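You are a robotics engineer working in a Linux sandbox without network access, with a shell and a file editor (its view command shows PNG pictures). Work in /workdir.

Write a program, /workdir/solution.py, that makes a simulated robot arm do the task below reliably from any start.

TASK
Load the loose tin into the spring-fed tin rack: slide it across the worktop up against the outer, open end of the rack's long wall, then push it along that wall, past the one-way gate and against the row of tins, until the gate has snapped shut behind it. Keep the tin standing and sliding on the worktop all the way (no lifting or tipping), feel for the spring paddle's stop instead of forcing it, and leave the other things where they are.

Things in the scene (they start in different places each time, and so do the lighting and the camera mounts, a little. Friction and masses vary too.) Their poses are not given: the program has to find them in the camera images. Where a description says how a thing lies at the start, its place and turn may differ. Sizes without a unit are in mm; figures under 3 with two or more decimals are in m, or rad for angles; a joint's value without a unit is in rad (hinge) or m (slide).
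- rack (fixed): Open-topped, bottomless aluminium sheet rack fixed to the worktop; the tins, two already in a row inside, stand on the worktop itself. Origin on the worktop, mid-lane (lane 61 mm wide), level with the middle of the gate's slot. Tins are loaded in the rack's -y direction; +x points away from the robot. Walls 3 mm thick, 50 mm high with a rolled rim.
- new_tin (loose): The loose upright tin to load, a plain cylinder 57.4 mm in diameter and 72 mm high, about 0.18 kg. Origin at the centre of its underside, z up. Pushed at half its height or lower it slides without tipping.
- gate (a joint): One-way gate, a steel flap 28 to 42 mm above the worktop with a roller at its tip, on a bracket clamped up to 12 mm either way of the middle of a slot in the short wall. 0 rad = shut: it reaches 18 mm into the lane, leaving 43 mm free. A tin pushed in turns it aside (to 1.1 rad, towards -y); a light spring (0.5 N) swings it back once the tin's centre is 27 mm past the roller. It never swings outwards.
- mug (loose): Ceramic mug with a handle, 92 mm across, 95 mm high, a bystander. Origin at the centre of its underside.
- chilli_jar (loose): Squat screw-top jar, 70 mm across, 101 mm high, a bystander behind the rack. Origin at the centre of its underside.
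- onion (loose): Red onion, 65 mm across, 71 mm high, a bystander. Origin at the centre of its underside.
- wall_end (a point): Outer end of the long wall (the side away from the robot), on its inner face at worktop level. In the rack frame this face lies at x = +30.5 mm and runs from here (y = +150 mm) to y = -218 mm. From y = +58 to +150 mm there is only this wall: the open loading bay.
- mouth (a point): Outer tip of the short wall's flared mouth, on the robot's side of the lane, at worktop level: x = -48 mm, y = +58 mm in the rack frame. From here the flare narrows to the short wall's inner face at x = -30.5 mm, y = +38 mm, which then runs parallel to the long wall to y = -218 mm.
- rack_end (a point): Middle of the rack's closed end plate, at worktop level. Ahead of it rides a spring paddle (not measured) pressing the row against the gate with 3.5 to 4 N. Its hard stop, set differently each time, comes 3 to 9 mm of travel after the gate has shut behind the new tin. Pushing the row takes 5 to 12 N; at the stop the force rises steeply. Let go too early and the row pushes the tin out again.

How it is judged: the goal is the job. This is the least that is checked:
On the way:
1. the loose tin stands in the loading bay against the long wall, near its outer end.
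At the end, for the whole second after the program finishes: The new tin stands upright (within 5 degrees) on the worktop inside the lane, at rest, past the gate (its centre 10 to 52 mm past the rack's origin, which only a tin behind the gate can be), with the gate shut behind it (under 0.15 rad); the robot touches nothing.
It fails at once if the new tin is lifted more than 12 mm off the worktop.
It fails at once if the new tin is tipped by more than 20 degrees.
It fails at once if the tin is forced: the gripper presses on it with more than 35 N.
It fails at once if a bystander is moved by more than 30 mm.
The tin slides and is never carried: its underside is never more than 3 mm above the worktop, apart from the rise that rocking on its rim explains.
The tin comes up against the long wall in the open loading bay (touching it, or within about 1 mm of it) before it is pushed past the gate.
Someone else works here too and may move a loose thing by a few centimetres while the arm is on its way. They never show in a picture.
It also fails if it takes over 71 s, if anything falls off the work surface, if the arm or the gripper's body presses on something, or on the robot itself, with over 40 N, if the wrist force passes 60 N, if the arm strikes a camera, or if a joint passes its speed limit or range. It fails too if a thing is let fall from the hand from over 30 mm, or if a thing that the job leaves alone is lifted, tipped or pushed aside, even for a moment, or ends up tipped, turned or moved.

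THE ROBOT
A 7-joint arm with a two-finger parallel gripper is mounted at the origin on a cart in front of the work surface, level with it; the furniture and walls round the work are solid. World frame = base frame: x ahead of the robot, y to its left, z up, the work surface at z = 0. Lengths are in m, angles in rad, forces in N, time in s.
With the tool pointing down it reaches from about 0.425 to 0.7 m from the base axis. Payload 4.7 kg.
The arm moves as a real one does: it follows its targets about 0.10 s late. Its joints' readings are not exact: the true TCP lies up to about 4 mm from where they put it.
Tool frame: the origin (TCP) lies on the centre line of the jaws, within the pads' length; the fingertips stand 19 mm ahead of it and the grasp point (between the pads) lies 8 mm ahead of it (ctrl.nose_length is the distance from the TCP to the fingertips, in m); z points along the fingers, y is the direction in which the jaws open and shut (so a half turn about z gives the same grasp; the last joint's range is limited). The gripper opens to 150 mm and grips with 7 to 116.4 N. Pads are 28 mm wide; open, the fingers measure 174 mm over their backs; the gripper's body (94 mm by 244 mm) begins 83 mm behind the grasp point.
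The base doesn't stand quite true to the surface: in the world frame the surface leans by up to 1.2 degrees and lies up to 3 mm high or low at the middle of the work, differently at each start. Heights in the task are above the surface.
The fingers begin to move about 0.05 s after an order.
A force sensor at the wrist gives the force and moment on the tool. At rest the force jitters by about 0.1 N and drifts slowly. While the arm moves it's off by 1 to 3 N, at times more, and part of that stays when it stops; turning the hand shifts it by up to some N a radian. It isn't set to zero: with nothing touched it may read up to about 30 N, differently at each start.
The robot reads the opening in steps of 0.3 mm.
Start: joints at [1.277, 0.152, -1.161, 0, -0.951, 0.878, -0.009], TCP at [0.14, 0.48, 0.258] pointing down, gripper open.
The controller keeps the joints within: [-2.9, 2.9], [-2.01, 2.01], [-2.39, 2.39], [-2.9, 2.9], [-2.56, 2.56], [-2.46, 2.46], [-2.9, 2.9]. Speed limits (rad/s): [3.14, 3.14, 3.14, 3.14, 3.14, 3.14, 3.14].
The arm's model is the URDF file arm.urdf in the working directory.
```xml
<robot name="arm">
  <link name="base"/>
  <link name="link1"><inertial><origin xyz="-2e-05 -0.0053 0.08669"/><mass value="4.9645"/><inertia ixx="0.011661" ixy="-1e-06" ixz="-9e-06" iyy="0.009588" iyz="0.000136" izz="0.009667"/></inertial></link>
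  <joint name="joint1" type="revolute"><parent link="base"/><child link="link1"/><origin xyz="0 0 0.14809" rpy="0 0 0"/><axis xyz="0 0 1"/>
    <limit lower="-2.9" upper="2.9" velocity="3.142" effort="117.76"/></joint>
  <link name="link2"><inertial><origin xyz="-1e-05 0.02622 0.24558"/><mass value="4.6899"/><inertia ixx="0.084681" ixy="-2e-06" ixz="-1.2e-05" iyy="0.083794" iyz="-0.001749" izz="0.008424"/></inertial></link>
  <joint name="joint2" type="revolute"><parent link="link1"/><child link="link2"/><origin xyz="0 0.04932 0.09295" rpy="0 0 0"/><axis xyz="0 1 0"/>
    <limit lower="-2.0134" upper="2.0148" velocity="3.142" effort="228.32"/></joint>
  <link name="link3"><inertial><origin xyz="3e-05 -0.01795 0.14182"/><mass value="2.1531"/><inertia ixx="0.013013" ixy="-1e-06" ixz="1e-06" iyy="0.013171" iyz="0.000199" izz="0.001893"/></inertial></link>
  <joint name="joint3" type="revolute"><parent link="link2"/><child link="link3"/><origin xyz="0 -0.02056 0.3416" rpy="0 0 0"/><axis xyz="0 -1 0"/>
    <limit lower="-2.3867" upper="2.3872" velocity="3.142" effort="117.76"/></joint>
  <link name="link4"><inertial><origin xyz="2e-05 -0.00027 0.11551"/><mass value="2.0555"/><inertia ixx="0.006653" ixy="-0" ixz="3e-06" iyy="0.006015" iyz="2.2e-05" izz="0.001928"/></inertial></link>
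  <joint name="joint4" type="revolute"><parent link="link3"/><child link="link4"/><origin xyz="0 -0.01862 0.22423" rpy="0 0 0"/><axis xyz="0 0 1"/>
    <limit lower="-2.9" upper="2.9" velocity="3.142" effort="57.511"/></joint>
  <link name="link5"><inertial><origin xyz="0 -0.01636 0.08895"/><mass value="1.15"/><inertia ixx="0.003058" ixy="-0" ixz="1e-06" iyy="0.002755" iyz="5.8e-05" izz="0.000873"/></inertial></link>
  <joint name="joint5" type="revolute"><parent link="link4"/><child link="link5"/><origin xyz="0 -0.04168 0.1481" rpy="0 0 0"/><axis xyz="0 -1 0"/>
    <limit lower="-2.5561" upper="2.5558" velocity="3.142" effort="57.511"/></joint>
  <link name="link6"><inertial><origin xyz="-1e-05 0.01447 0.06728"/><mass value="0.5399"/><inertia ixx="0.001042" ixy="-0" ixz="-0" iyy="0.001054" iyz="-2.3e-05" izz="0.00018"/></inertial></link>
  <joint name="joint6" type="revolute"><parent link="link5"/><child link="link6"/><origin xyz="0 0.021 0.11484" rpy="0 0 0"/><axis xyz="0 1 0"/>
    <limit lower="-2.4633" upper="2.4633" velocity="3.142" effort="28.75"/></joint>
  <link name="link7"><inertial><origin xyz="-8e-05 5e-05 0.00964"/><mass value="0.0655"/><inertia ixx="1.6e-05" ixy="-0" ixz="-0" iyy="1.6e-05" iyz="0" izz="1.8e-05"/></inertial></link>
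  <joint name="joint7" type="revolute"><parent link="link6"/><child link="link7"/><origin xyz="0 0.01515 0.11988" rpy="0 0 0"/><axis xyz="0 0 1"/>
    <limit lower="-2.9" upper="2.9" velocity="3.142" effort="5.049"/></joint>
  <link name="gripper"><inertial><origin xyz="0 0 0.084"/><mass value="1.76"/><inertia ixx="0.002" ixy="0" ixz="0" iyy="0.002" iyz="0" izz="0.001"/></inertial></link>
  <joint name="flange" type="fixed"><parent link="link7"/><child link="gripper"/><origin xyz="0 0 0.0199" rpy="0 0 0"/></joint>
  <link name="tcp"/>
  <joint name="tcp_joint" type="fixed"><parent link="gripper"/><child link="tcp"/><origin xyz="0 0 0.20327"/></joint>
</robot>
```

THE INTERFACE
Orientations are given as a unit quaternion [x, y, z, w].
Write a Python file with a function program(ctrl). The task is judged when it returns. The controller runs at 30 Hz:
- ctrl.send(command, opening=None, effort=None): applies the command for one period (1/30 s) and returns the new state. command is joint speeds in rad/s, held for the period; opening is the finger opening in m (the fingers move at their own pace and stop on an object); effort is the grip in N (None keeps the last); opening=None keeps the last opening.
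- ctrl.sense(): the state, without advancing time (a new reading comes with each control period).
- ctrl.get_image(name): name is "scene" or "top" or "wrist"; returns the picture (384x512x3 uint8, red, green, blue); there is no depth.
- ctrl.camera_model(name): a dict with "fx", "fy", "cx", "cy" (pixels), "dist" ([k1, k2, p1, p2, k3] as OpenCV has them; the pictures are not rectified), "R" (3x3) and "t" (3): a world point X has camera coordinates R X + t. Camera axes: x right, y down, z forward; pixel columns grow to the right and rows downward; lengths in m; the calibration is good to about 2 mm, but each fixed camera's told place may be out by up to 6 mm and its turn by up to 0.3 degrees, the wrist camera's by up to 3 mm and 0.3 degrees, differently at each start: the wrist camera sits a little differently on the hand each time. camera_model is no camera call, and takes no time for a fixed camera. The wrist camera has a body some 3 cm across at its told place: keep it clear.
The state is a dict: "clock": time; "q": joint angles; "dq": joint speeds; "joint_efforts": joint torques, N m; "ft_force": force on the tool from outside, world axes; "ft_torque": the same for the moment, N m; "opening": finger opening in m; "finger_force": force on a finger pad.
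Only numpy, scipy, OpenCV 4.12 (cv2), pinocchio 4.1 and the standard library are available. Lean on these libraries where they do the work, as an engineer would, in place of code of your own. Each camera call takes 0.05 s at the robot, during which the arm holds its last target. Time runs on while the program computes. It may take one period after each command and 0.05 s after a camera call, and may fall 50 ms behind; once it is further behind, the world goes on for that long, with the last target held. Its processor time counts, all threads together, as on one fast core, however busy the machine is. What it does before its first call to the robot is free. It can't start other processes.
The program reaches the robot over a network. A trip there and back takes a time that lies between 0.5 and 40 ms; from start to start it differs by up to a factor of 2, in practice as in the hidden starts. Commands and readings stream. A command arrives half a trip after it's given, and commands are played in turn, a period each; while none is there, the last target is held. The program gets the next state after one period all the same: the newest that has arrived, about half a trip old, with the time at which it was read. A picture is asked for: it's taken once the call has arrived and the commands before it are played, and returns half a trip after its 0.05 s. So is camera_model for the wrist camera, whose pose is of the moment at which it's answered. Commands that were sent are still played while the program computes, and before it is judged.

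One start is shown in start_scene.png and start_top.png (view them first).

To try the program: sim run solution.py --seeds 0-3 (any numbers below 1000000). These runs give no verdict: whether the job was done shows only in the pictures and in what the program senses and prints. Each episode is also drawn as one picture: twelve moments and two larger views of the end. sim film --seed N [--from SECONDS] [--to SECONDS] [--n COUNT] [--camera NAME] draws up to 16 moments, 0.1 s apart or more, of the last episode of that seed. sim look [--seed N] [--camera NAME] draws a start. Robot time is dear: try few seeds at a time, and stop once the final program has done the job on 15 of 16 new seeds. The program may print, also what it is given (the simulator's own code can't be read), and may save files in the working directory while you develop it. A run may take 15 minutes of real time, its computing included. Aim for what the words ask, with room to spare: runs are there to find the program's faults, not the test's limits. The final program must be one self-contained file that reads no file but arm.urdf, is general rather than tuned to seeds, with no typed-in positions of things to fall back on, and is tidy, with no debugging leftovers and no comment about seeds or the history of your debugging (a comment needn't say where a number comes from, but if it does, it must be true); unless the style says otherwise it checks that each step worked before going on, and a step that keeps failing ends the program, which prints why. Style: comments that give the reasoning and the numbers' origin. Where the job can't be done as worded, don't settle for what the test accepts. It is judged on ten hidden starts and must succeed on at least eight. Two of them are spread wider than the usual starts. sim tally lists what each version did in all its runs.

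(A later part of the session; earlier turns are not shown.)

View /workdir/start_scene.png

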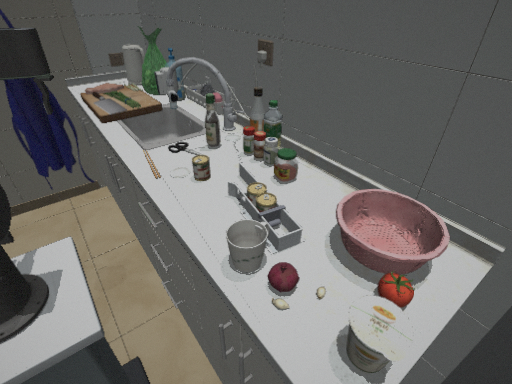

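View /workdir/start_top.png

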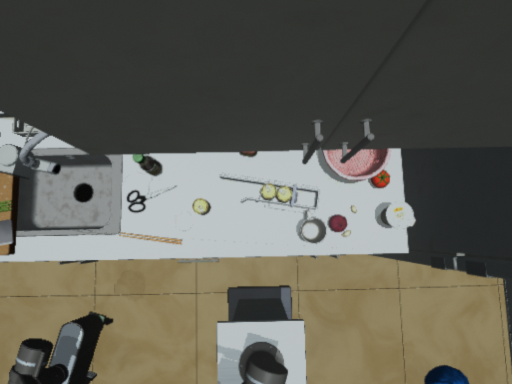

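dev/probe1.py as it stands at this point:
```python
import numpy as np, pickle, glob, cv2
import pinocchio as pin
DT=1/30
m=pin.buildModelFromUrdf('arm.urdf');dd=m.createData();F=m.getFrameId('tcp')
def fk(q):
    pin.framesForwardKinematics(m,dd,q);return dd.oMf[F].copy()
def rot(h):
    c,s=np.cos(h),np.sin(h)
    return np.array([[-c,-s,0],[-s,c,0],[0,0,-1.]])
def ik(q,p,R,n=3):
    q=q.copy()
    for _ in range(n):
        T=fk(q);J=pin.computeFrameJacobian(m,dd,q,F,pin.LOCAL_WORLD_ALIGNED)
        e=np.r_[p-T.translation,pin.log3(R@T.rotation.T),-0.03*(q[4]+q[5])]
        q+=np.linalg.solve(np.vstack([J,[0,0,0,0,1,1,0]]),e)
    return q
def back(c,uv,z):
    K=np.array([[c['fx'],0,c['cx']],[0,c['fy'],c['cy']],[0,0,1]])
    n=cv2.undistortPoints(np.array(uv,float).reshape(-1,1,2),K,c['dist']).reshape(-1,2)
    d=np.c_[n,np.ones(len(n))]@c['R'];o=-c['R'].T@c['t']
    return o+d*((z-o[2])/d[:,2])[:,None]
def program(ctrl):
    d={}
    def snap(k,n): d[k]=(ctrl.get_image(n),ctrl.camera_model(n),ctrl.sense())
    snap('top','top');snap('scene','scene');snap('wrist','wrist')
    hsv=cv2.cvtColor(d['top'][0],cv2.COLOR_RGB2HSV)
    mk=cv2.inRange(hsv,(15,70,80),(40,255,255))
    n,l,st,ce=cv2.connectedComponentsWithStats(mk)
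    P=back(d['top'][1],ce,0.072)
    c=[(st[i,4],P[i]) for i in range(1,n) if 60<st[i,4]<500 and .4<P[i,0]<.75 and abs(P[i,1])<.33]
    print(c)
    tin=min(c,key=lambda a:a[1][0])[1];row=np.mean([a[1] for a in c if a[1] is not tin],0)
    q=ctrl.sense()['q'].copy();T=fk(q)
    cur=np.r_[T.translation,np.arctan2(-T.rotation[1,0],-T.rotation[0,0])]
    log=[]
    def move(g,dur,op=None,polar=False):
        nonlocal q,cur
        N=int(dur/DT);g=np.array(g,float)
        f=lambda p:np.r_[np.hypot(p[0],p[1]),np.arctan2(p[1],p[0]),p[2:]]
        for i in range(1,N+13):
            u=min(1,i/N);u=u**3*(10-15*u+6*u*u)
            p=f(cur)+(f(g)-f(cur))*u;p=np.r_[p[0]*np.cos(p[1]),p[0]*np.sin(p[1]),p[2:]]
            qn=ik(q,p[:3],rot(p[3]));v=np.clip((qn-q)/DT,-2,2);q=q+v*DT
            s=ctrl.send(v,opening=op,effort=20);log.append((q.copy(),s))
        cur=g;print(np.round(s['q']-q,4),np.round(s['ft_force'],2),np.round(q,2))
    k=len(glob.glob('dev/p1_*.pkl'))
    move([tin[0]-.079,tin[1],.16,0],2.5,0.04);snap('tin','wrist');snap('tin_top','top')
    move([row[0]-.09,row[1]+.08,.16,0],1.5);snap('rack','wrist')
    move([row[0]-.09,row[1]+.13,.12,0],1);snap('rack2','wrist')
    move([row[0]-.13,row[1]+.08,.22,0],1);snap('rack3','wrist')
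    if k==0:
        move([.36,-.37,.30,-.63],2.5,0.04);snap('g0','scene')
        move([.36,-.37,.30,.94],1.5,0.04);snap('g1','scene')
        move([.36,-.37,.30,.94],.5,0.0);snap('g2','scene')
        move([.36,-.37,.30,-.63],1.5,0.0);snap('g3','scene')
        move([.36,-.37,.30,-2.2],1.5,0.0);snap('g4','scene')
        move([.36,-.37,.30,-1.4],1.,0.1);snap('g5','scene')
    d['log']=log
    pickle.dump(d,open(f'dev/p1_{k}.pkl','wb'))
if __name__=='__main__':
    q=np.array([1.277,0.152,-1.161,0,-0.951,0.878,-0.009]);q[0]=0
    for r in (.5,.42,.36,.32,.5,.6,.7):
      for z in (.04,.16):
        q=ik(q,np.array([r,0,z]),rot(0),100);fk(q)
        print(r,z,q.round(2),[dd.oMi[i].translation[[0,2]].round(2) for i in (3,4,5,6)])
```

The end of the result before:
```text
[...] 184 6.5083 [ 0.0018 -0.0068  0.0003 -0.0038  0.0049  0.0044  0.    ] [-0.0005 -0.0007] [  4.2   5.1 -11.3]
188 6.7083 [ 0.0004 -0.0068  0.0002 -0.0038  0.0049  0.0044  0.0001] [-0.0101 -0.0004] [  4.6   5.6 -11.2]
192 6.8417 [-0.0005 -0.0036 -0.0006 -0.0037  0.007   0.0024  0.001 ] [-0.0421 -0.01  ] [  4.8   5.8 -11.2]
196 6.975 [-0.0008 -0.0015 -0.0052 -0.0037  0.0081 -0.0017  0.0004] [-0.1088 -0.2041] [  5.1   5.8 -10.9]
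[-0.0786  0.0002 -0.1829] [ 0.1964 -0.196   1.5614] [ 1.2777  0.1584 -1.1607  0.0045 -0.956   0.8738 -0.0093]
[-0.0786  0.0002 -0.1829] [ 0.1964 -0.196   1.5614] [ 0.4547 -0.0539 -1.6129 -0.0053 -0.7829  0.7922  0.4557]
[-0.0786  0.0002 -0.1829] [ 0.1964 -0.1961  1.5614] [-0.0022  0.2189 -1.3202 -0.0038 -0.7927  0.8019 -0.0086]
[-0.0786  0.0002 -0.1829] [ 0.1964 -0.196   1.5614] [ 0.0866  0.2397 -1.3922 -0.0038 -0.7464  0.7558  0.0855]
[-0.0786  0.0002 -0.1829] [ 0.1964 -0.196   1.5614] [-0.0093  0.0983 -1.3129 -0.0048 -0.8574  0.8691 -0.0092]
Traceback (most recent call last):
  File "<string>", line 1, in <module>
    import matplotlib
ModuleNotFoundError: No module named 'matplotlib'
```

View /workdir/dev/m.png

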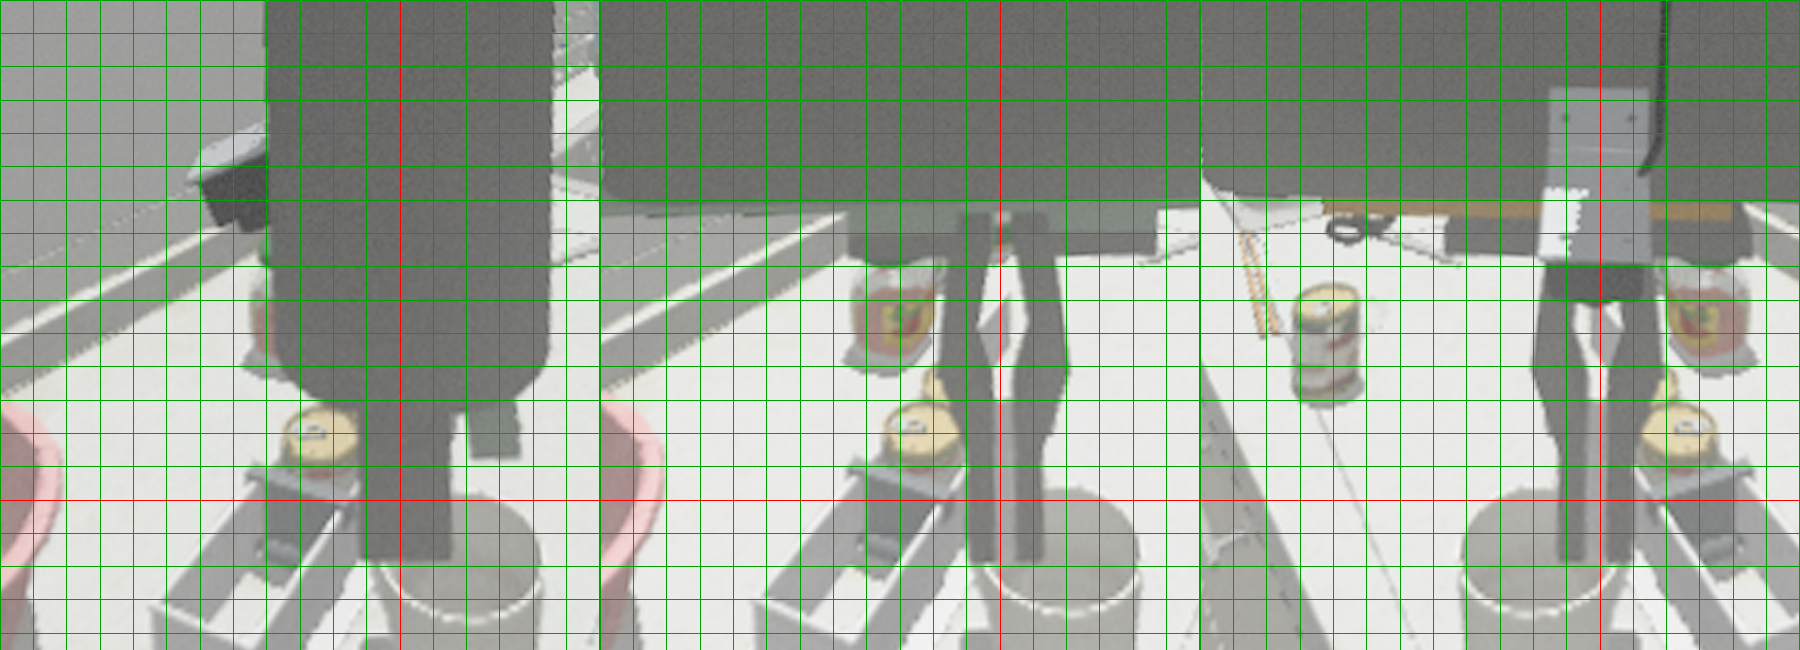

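```bash
cd /workdir; python3 - <<'E'
s=open('dev/probe1.py').read()
a=s.index("    hsv=cv2");b=s.index("    q=ctrl.sense()['q']")
s=s[:a]+'''    gx,gy=np.meshgrid(np.arange(.36,.8,.002),np.arange(-.33,.4,.002),indexing='ij');c=d['top'][1]
    X=np.stack([gx,gy,gx*0+.072],-1);Y=X@c['R'].T+c['t'];uv=(Y[...,:2]/Y[...,2:]*c['fx']+[c['cx'],c['cy']]).astype('float32')
    o=cv2.remap(d['top'][0],uv[...,0],uv[...,1],1).astype('float32')
    yl=np.clip((np.minimum(o[...,0],o[...,1])-o[...,2])/(o.max(-1)+20),0,.4)
    r=np.hypot(*np.mgrid[-20:21,-20:21])*.002;k=(r<.027)/(r<.027).sum()-((r>.031)&(r<.04))/((r>.031)&(r<.04)).sum()
    sc=cv2.filter2D(yl,-1,k);P=[]
    for i in range(3):
        j=np.unravel_index(sc.argmax(),sc.shape);P.append(X[j]);print(sc[j],X[j]);sc[np.linalg.norm(X-X[j],axis=-1)<.05]=-1
    i=min(range(3),key=lambda i:np.linalg.norm(P[i-1]-P[i-2]));tin=P[i];r2,r1=sorted([P[i-1],P[i-2]],key=lambda p:p[1])
    ey=(r1-r2)[:2];ey/=np.linalg.norm(ey);ex=np.array([ey[1],-ey[0]]);yaw=np.arctan2(ex[1],ex[0]);org=r1[:2]+.027*ey
'''+s[b:]
a=s.index("    move([tin[0]-.079");b=s.index("    d['log']")
s=s[:a]+'''    if k==1:
        for sg in (1,-1):
            dq=np.array([.5,-.9,-2.2,0,-.3,0,0])-q
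            for i in range(60): ctrl.send(sg*dq/2*(1-np.cos(2*np.pi*i/60)))
            for i in range(10): ctrl.send(dq*0)
            if sg==1: snap('cab','wrist')
    move([tin[0]-.079,tin[1],.15,0],2.5,0.03);snap('tin','wrist')
    move([*(org-.095*ex+.09*ey),.14,yaw],1.5);snap('rack','wrist')
    move([*(org-.095*ex-.02*ey),.14,yaw],1);snap('rack2','wrist');snap('rack_top','top')
'''+s[b:]
open('dev/probe2.py','w').write(s.replace("print(np.round(s['q']-q,4),np.round(s['ft_force'],2),np.round(q,2))",""))
E
sim run dev/probe2.py --seeds 2-4; sim run dev/probe2.py --seeds 11;python3 -c "
from dev.u import *
D=[pickle.load(open(f'dev/p1_{i}.pkl','rb')) for i in range(1,5)]
cv2.imwrite('dev/m2.png',tile([d[k][0] for d in D for k in ('tin','rack','rack2')],3)[...,::-1])
cv2.imwrite('dev/m.png',np.hstack([cv2.resize(D[0]['cab'][0],None,fx=2,fy=2),cv2.resize(D[0]['scene'][0][70:198,180:340],None,fx=6,fy=6,interpolation=2)])[...,::-1])
"
```

View /workdir/dev/m.png

View /workdir/dev/m2.png

```text
seed 2: ran (12.67 s)
  peaks (forces smoothed over 0.04 s; joint_speed as a share of its limit): {'wrist_N': 4.71, 'joint_speed': 0.34}; upsets: ['new_tin was moved 19 mm at 6.7 s']
  printed:
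    0.24063887 [ 0.614 -0.024  0.072]
    0.24023542 [0.534 0.16  0.072]
    0.22313045 [0.624 0.034 0.072]
seed 3: ran (12.67 s)
  peaks (forces smoothed over 0.04 s; joint_speed as a share of its limit): {'wrist_N': 4.17, 'joint_speed': 0.34}; upsets: ['new_tin was moved 25 mm at 6.3 s']
  printed:
    0.2512254 [0.506 0.25  0.072]
    0.24406408 [0.58  0.016 0.072]
    0.22725587 [0.578 0.074 0.072]
seed 4: ran (12.67 s)
  peaks (forces smoothed over 0.04 s; joint_speed as a share of its limit): {'wrist_N': 4.34, 'joint_speed': 0.34}
  printed:
    0.27107534 [0.548 0.274 0.072]
    0.23946816 [ 0.616 -0.058  0.072]
    0.23403254 [6.28000000e-01 2.77555756e-16 7.20000000e-02]
seed 2 drawn, picture: /workdir/pics/film_5_2.png
seed 3 drawn, picture: /workdir/pics/film_5_3.png
seed 4 drawn, picture: /workdir/pics/film_5_4.png
3 run
seed 11: ran (7.94 s)
  peaks (forces smoothed over 0.04 s; joint_speed as a share of its limit): {'wrist_N': 4.64, 'joint_speed': 0.3}
  printed:
    0.26246312 [0.422 0.044 0.072]
    0.23412777 [0.58  0.016 0.072]
    0.22278772 [0.588 0.074 0.072]
seed 11 drawn, picture: /workdir/pics/film_6_11.png
1 run
Traceback (most recent call last):
  File "<string>", line 3, in <module>
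    D=[pickle.load(open(f'dev/p1_{i}.pkl','rb')) for i in range(1,5)]
                   ~~~~^^^^^^^^^^^^^^^^^^^^^^^^
FileNotFoundError: [Errno 2] No such file or directory: 'dev/p1_3.pkl'
```

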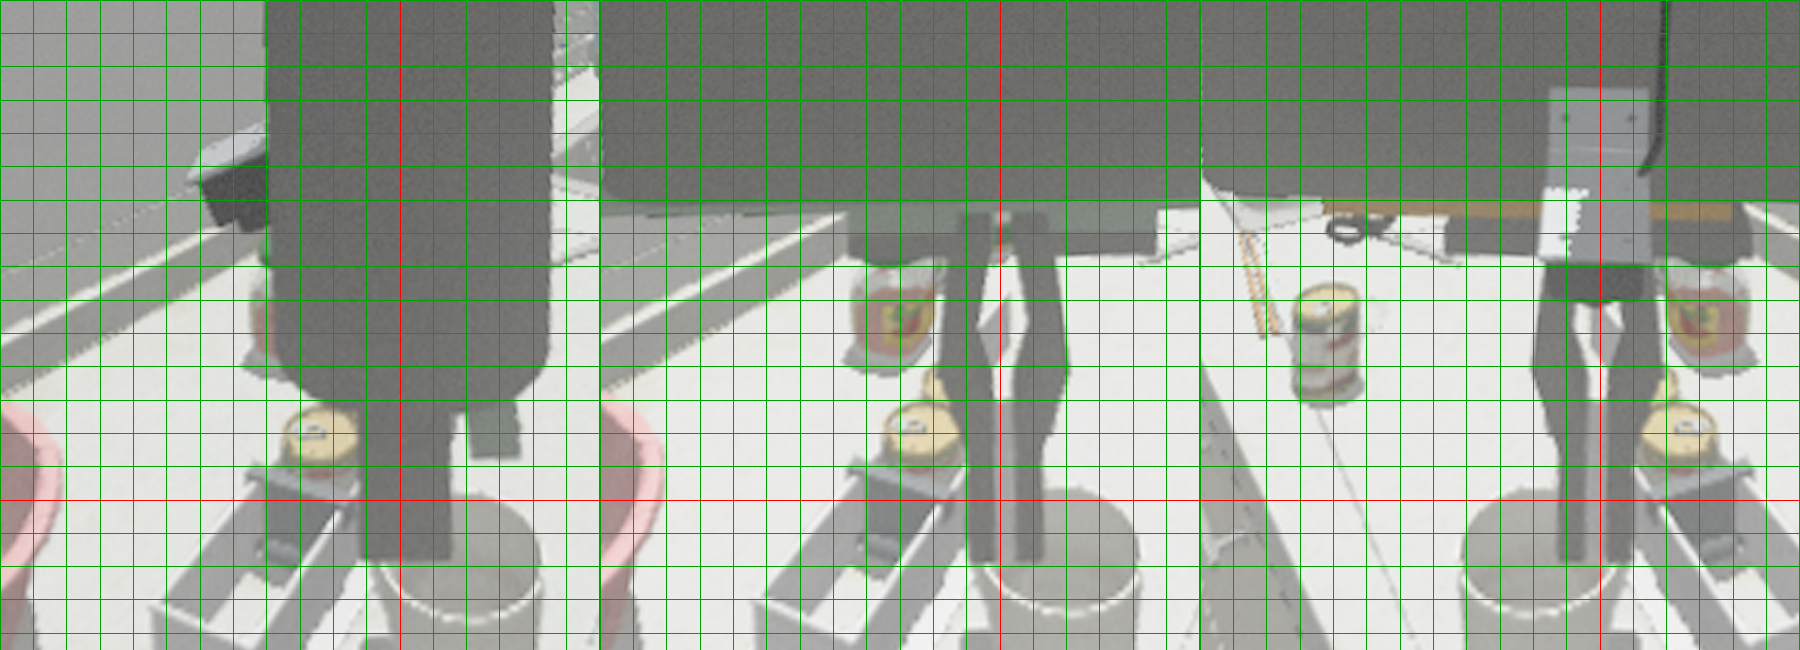

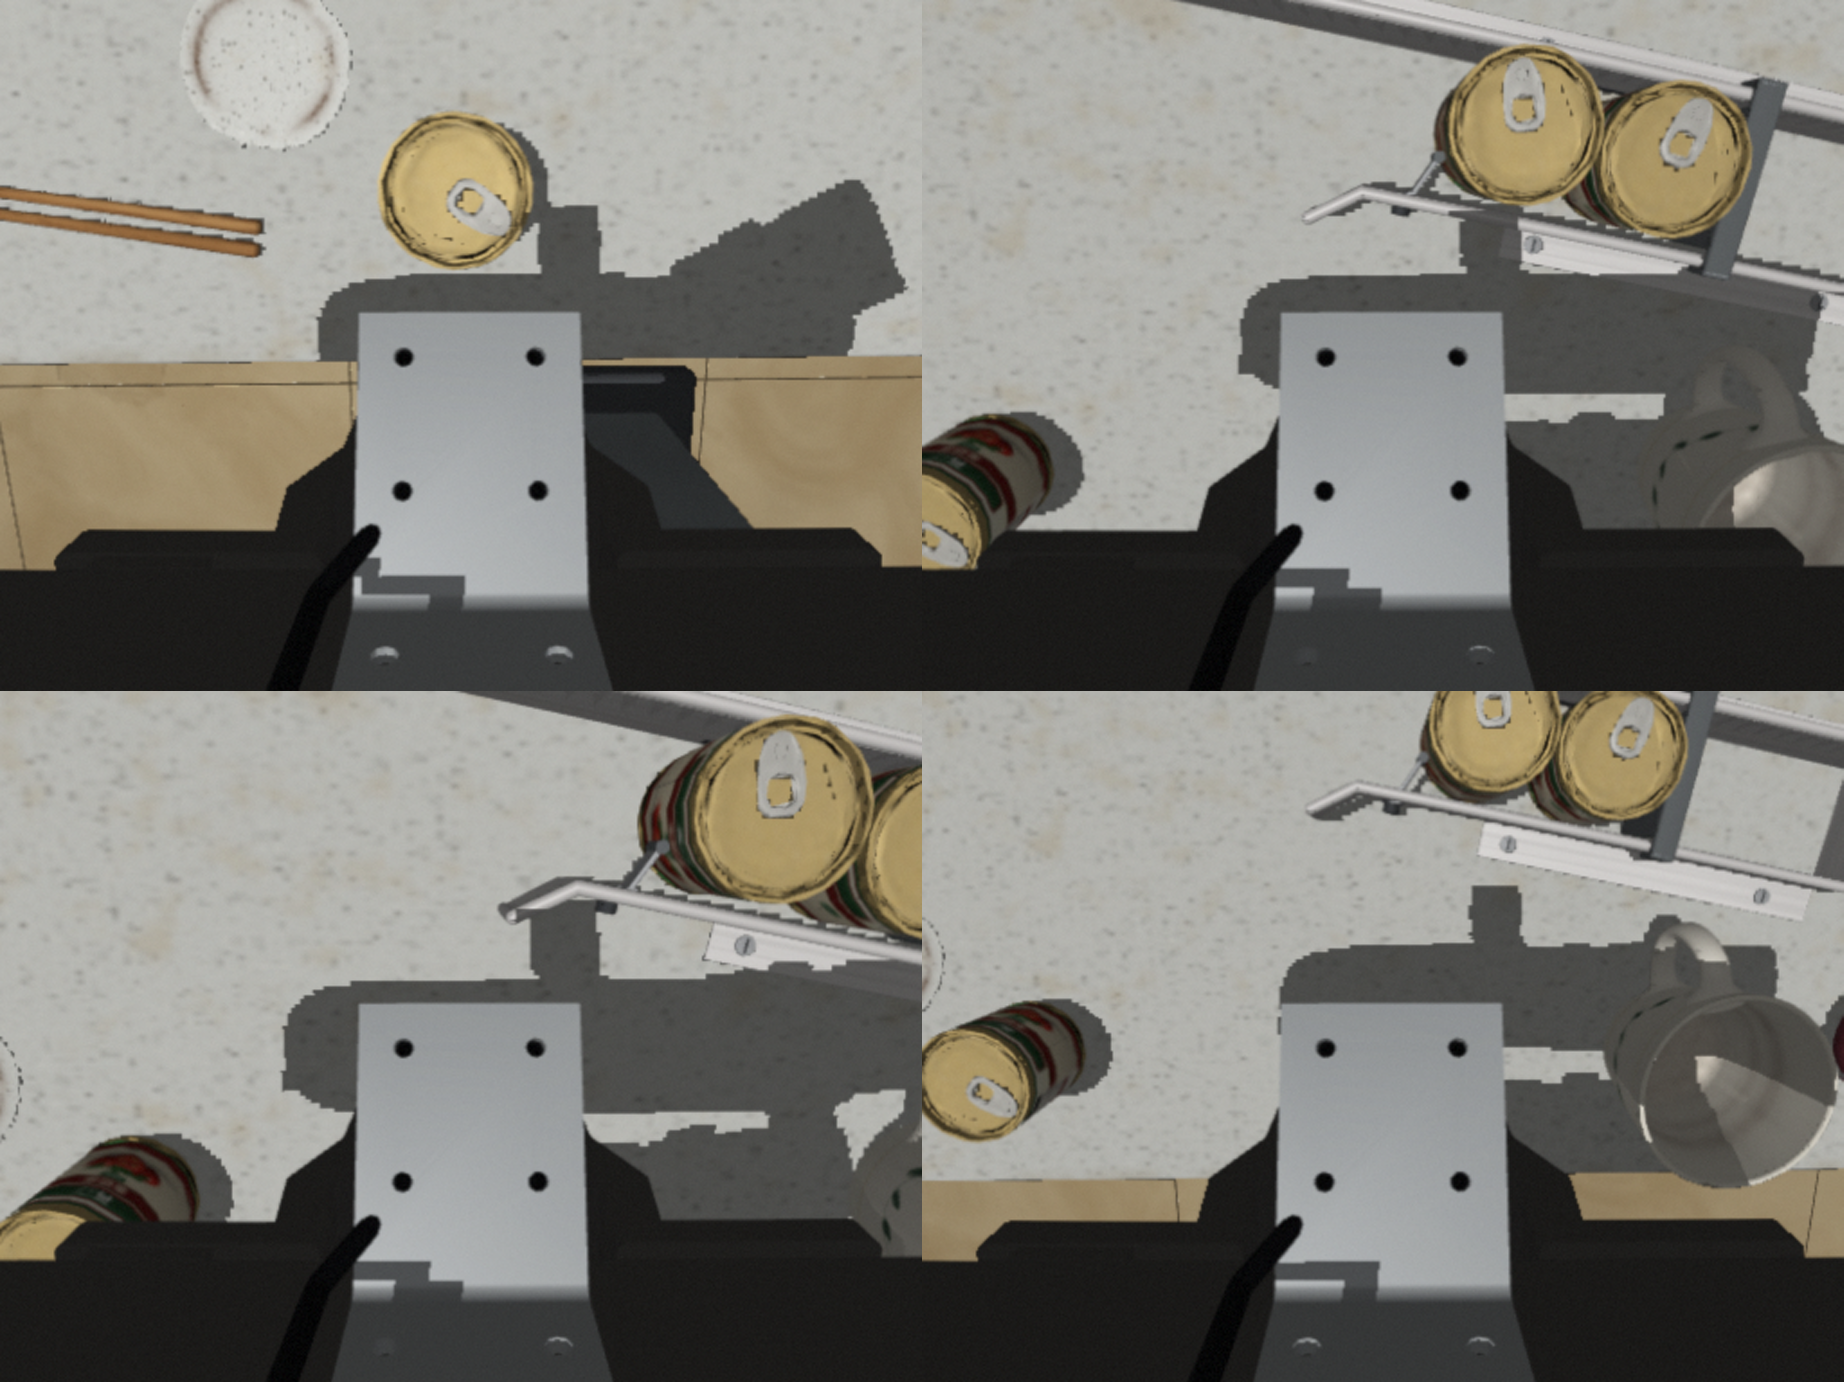

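```bash
cd /workdir; python3 -c "
from dev.u import *
D=[pickle.load(open(f'dev/p1_{i}.pkl','rb')) for i in range(1,3)]
cv2.imwrite('dev/m2.png',tile([d[k][0] for d in D for k in ('tin','rack','rack2','rack_top')],4)[...,::-1])
cv2.imwrite('dev/m.png',np.hstack([cv2.resize(D[0]['cab'][0],None,fx=2,fy=2),cv2.resize(D[0]['scene'][0][70:198,180:340],None,fx=6,fy=6,interpolation=2)])[...,::-1])
"
```

View /workdir/dev/m.png

View /workdir/dev/m2.png

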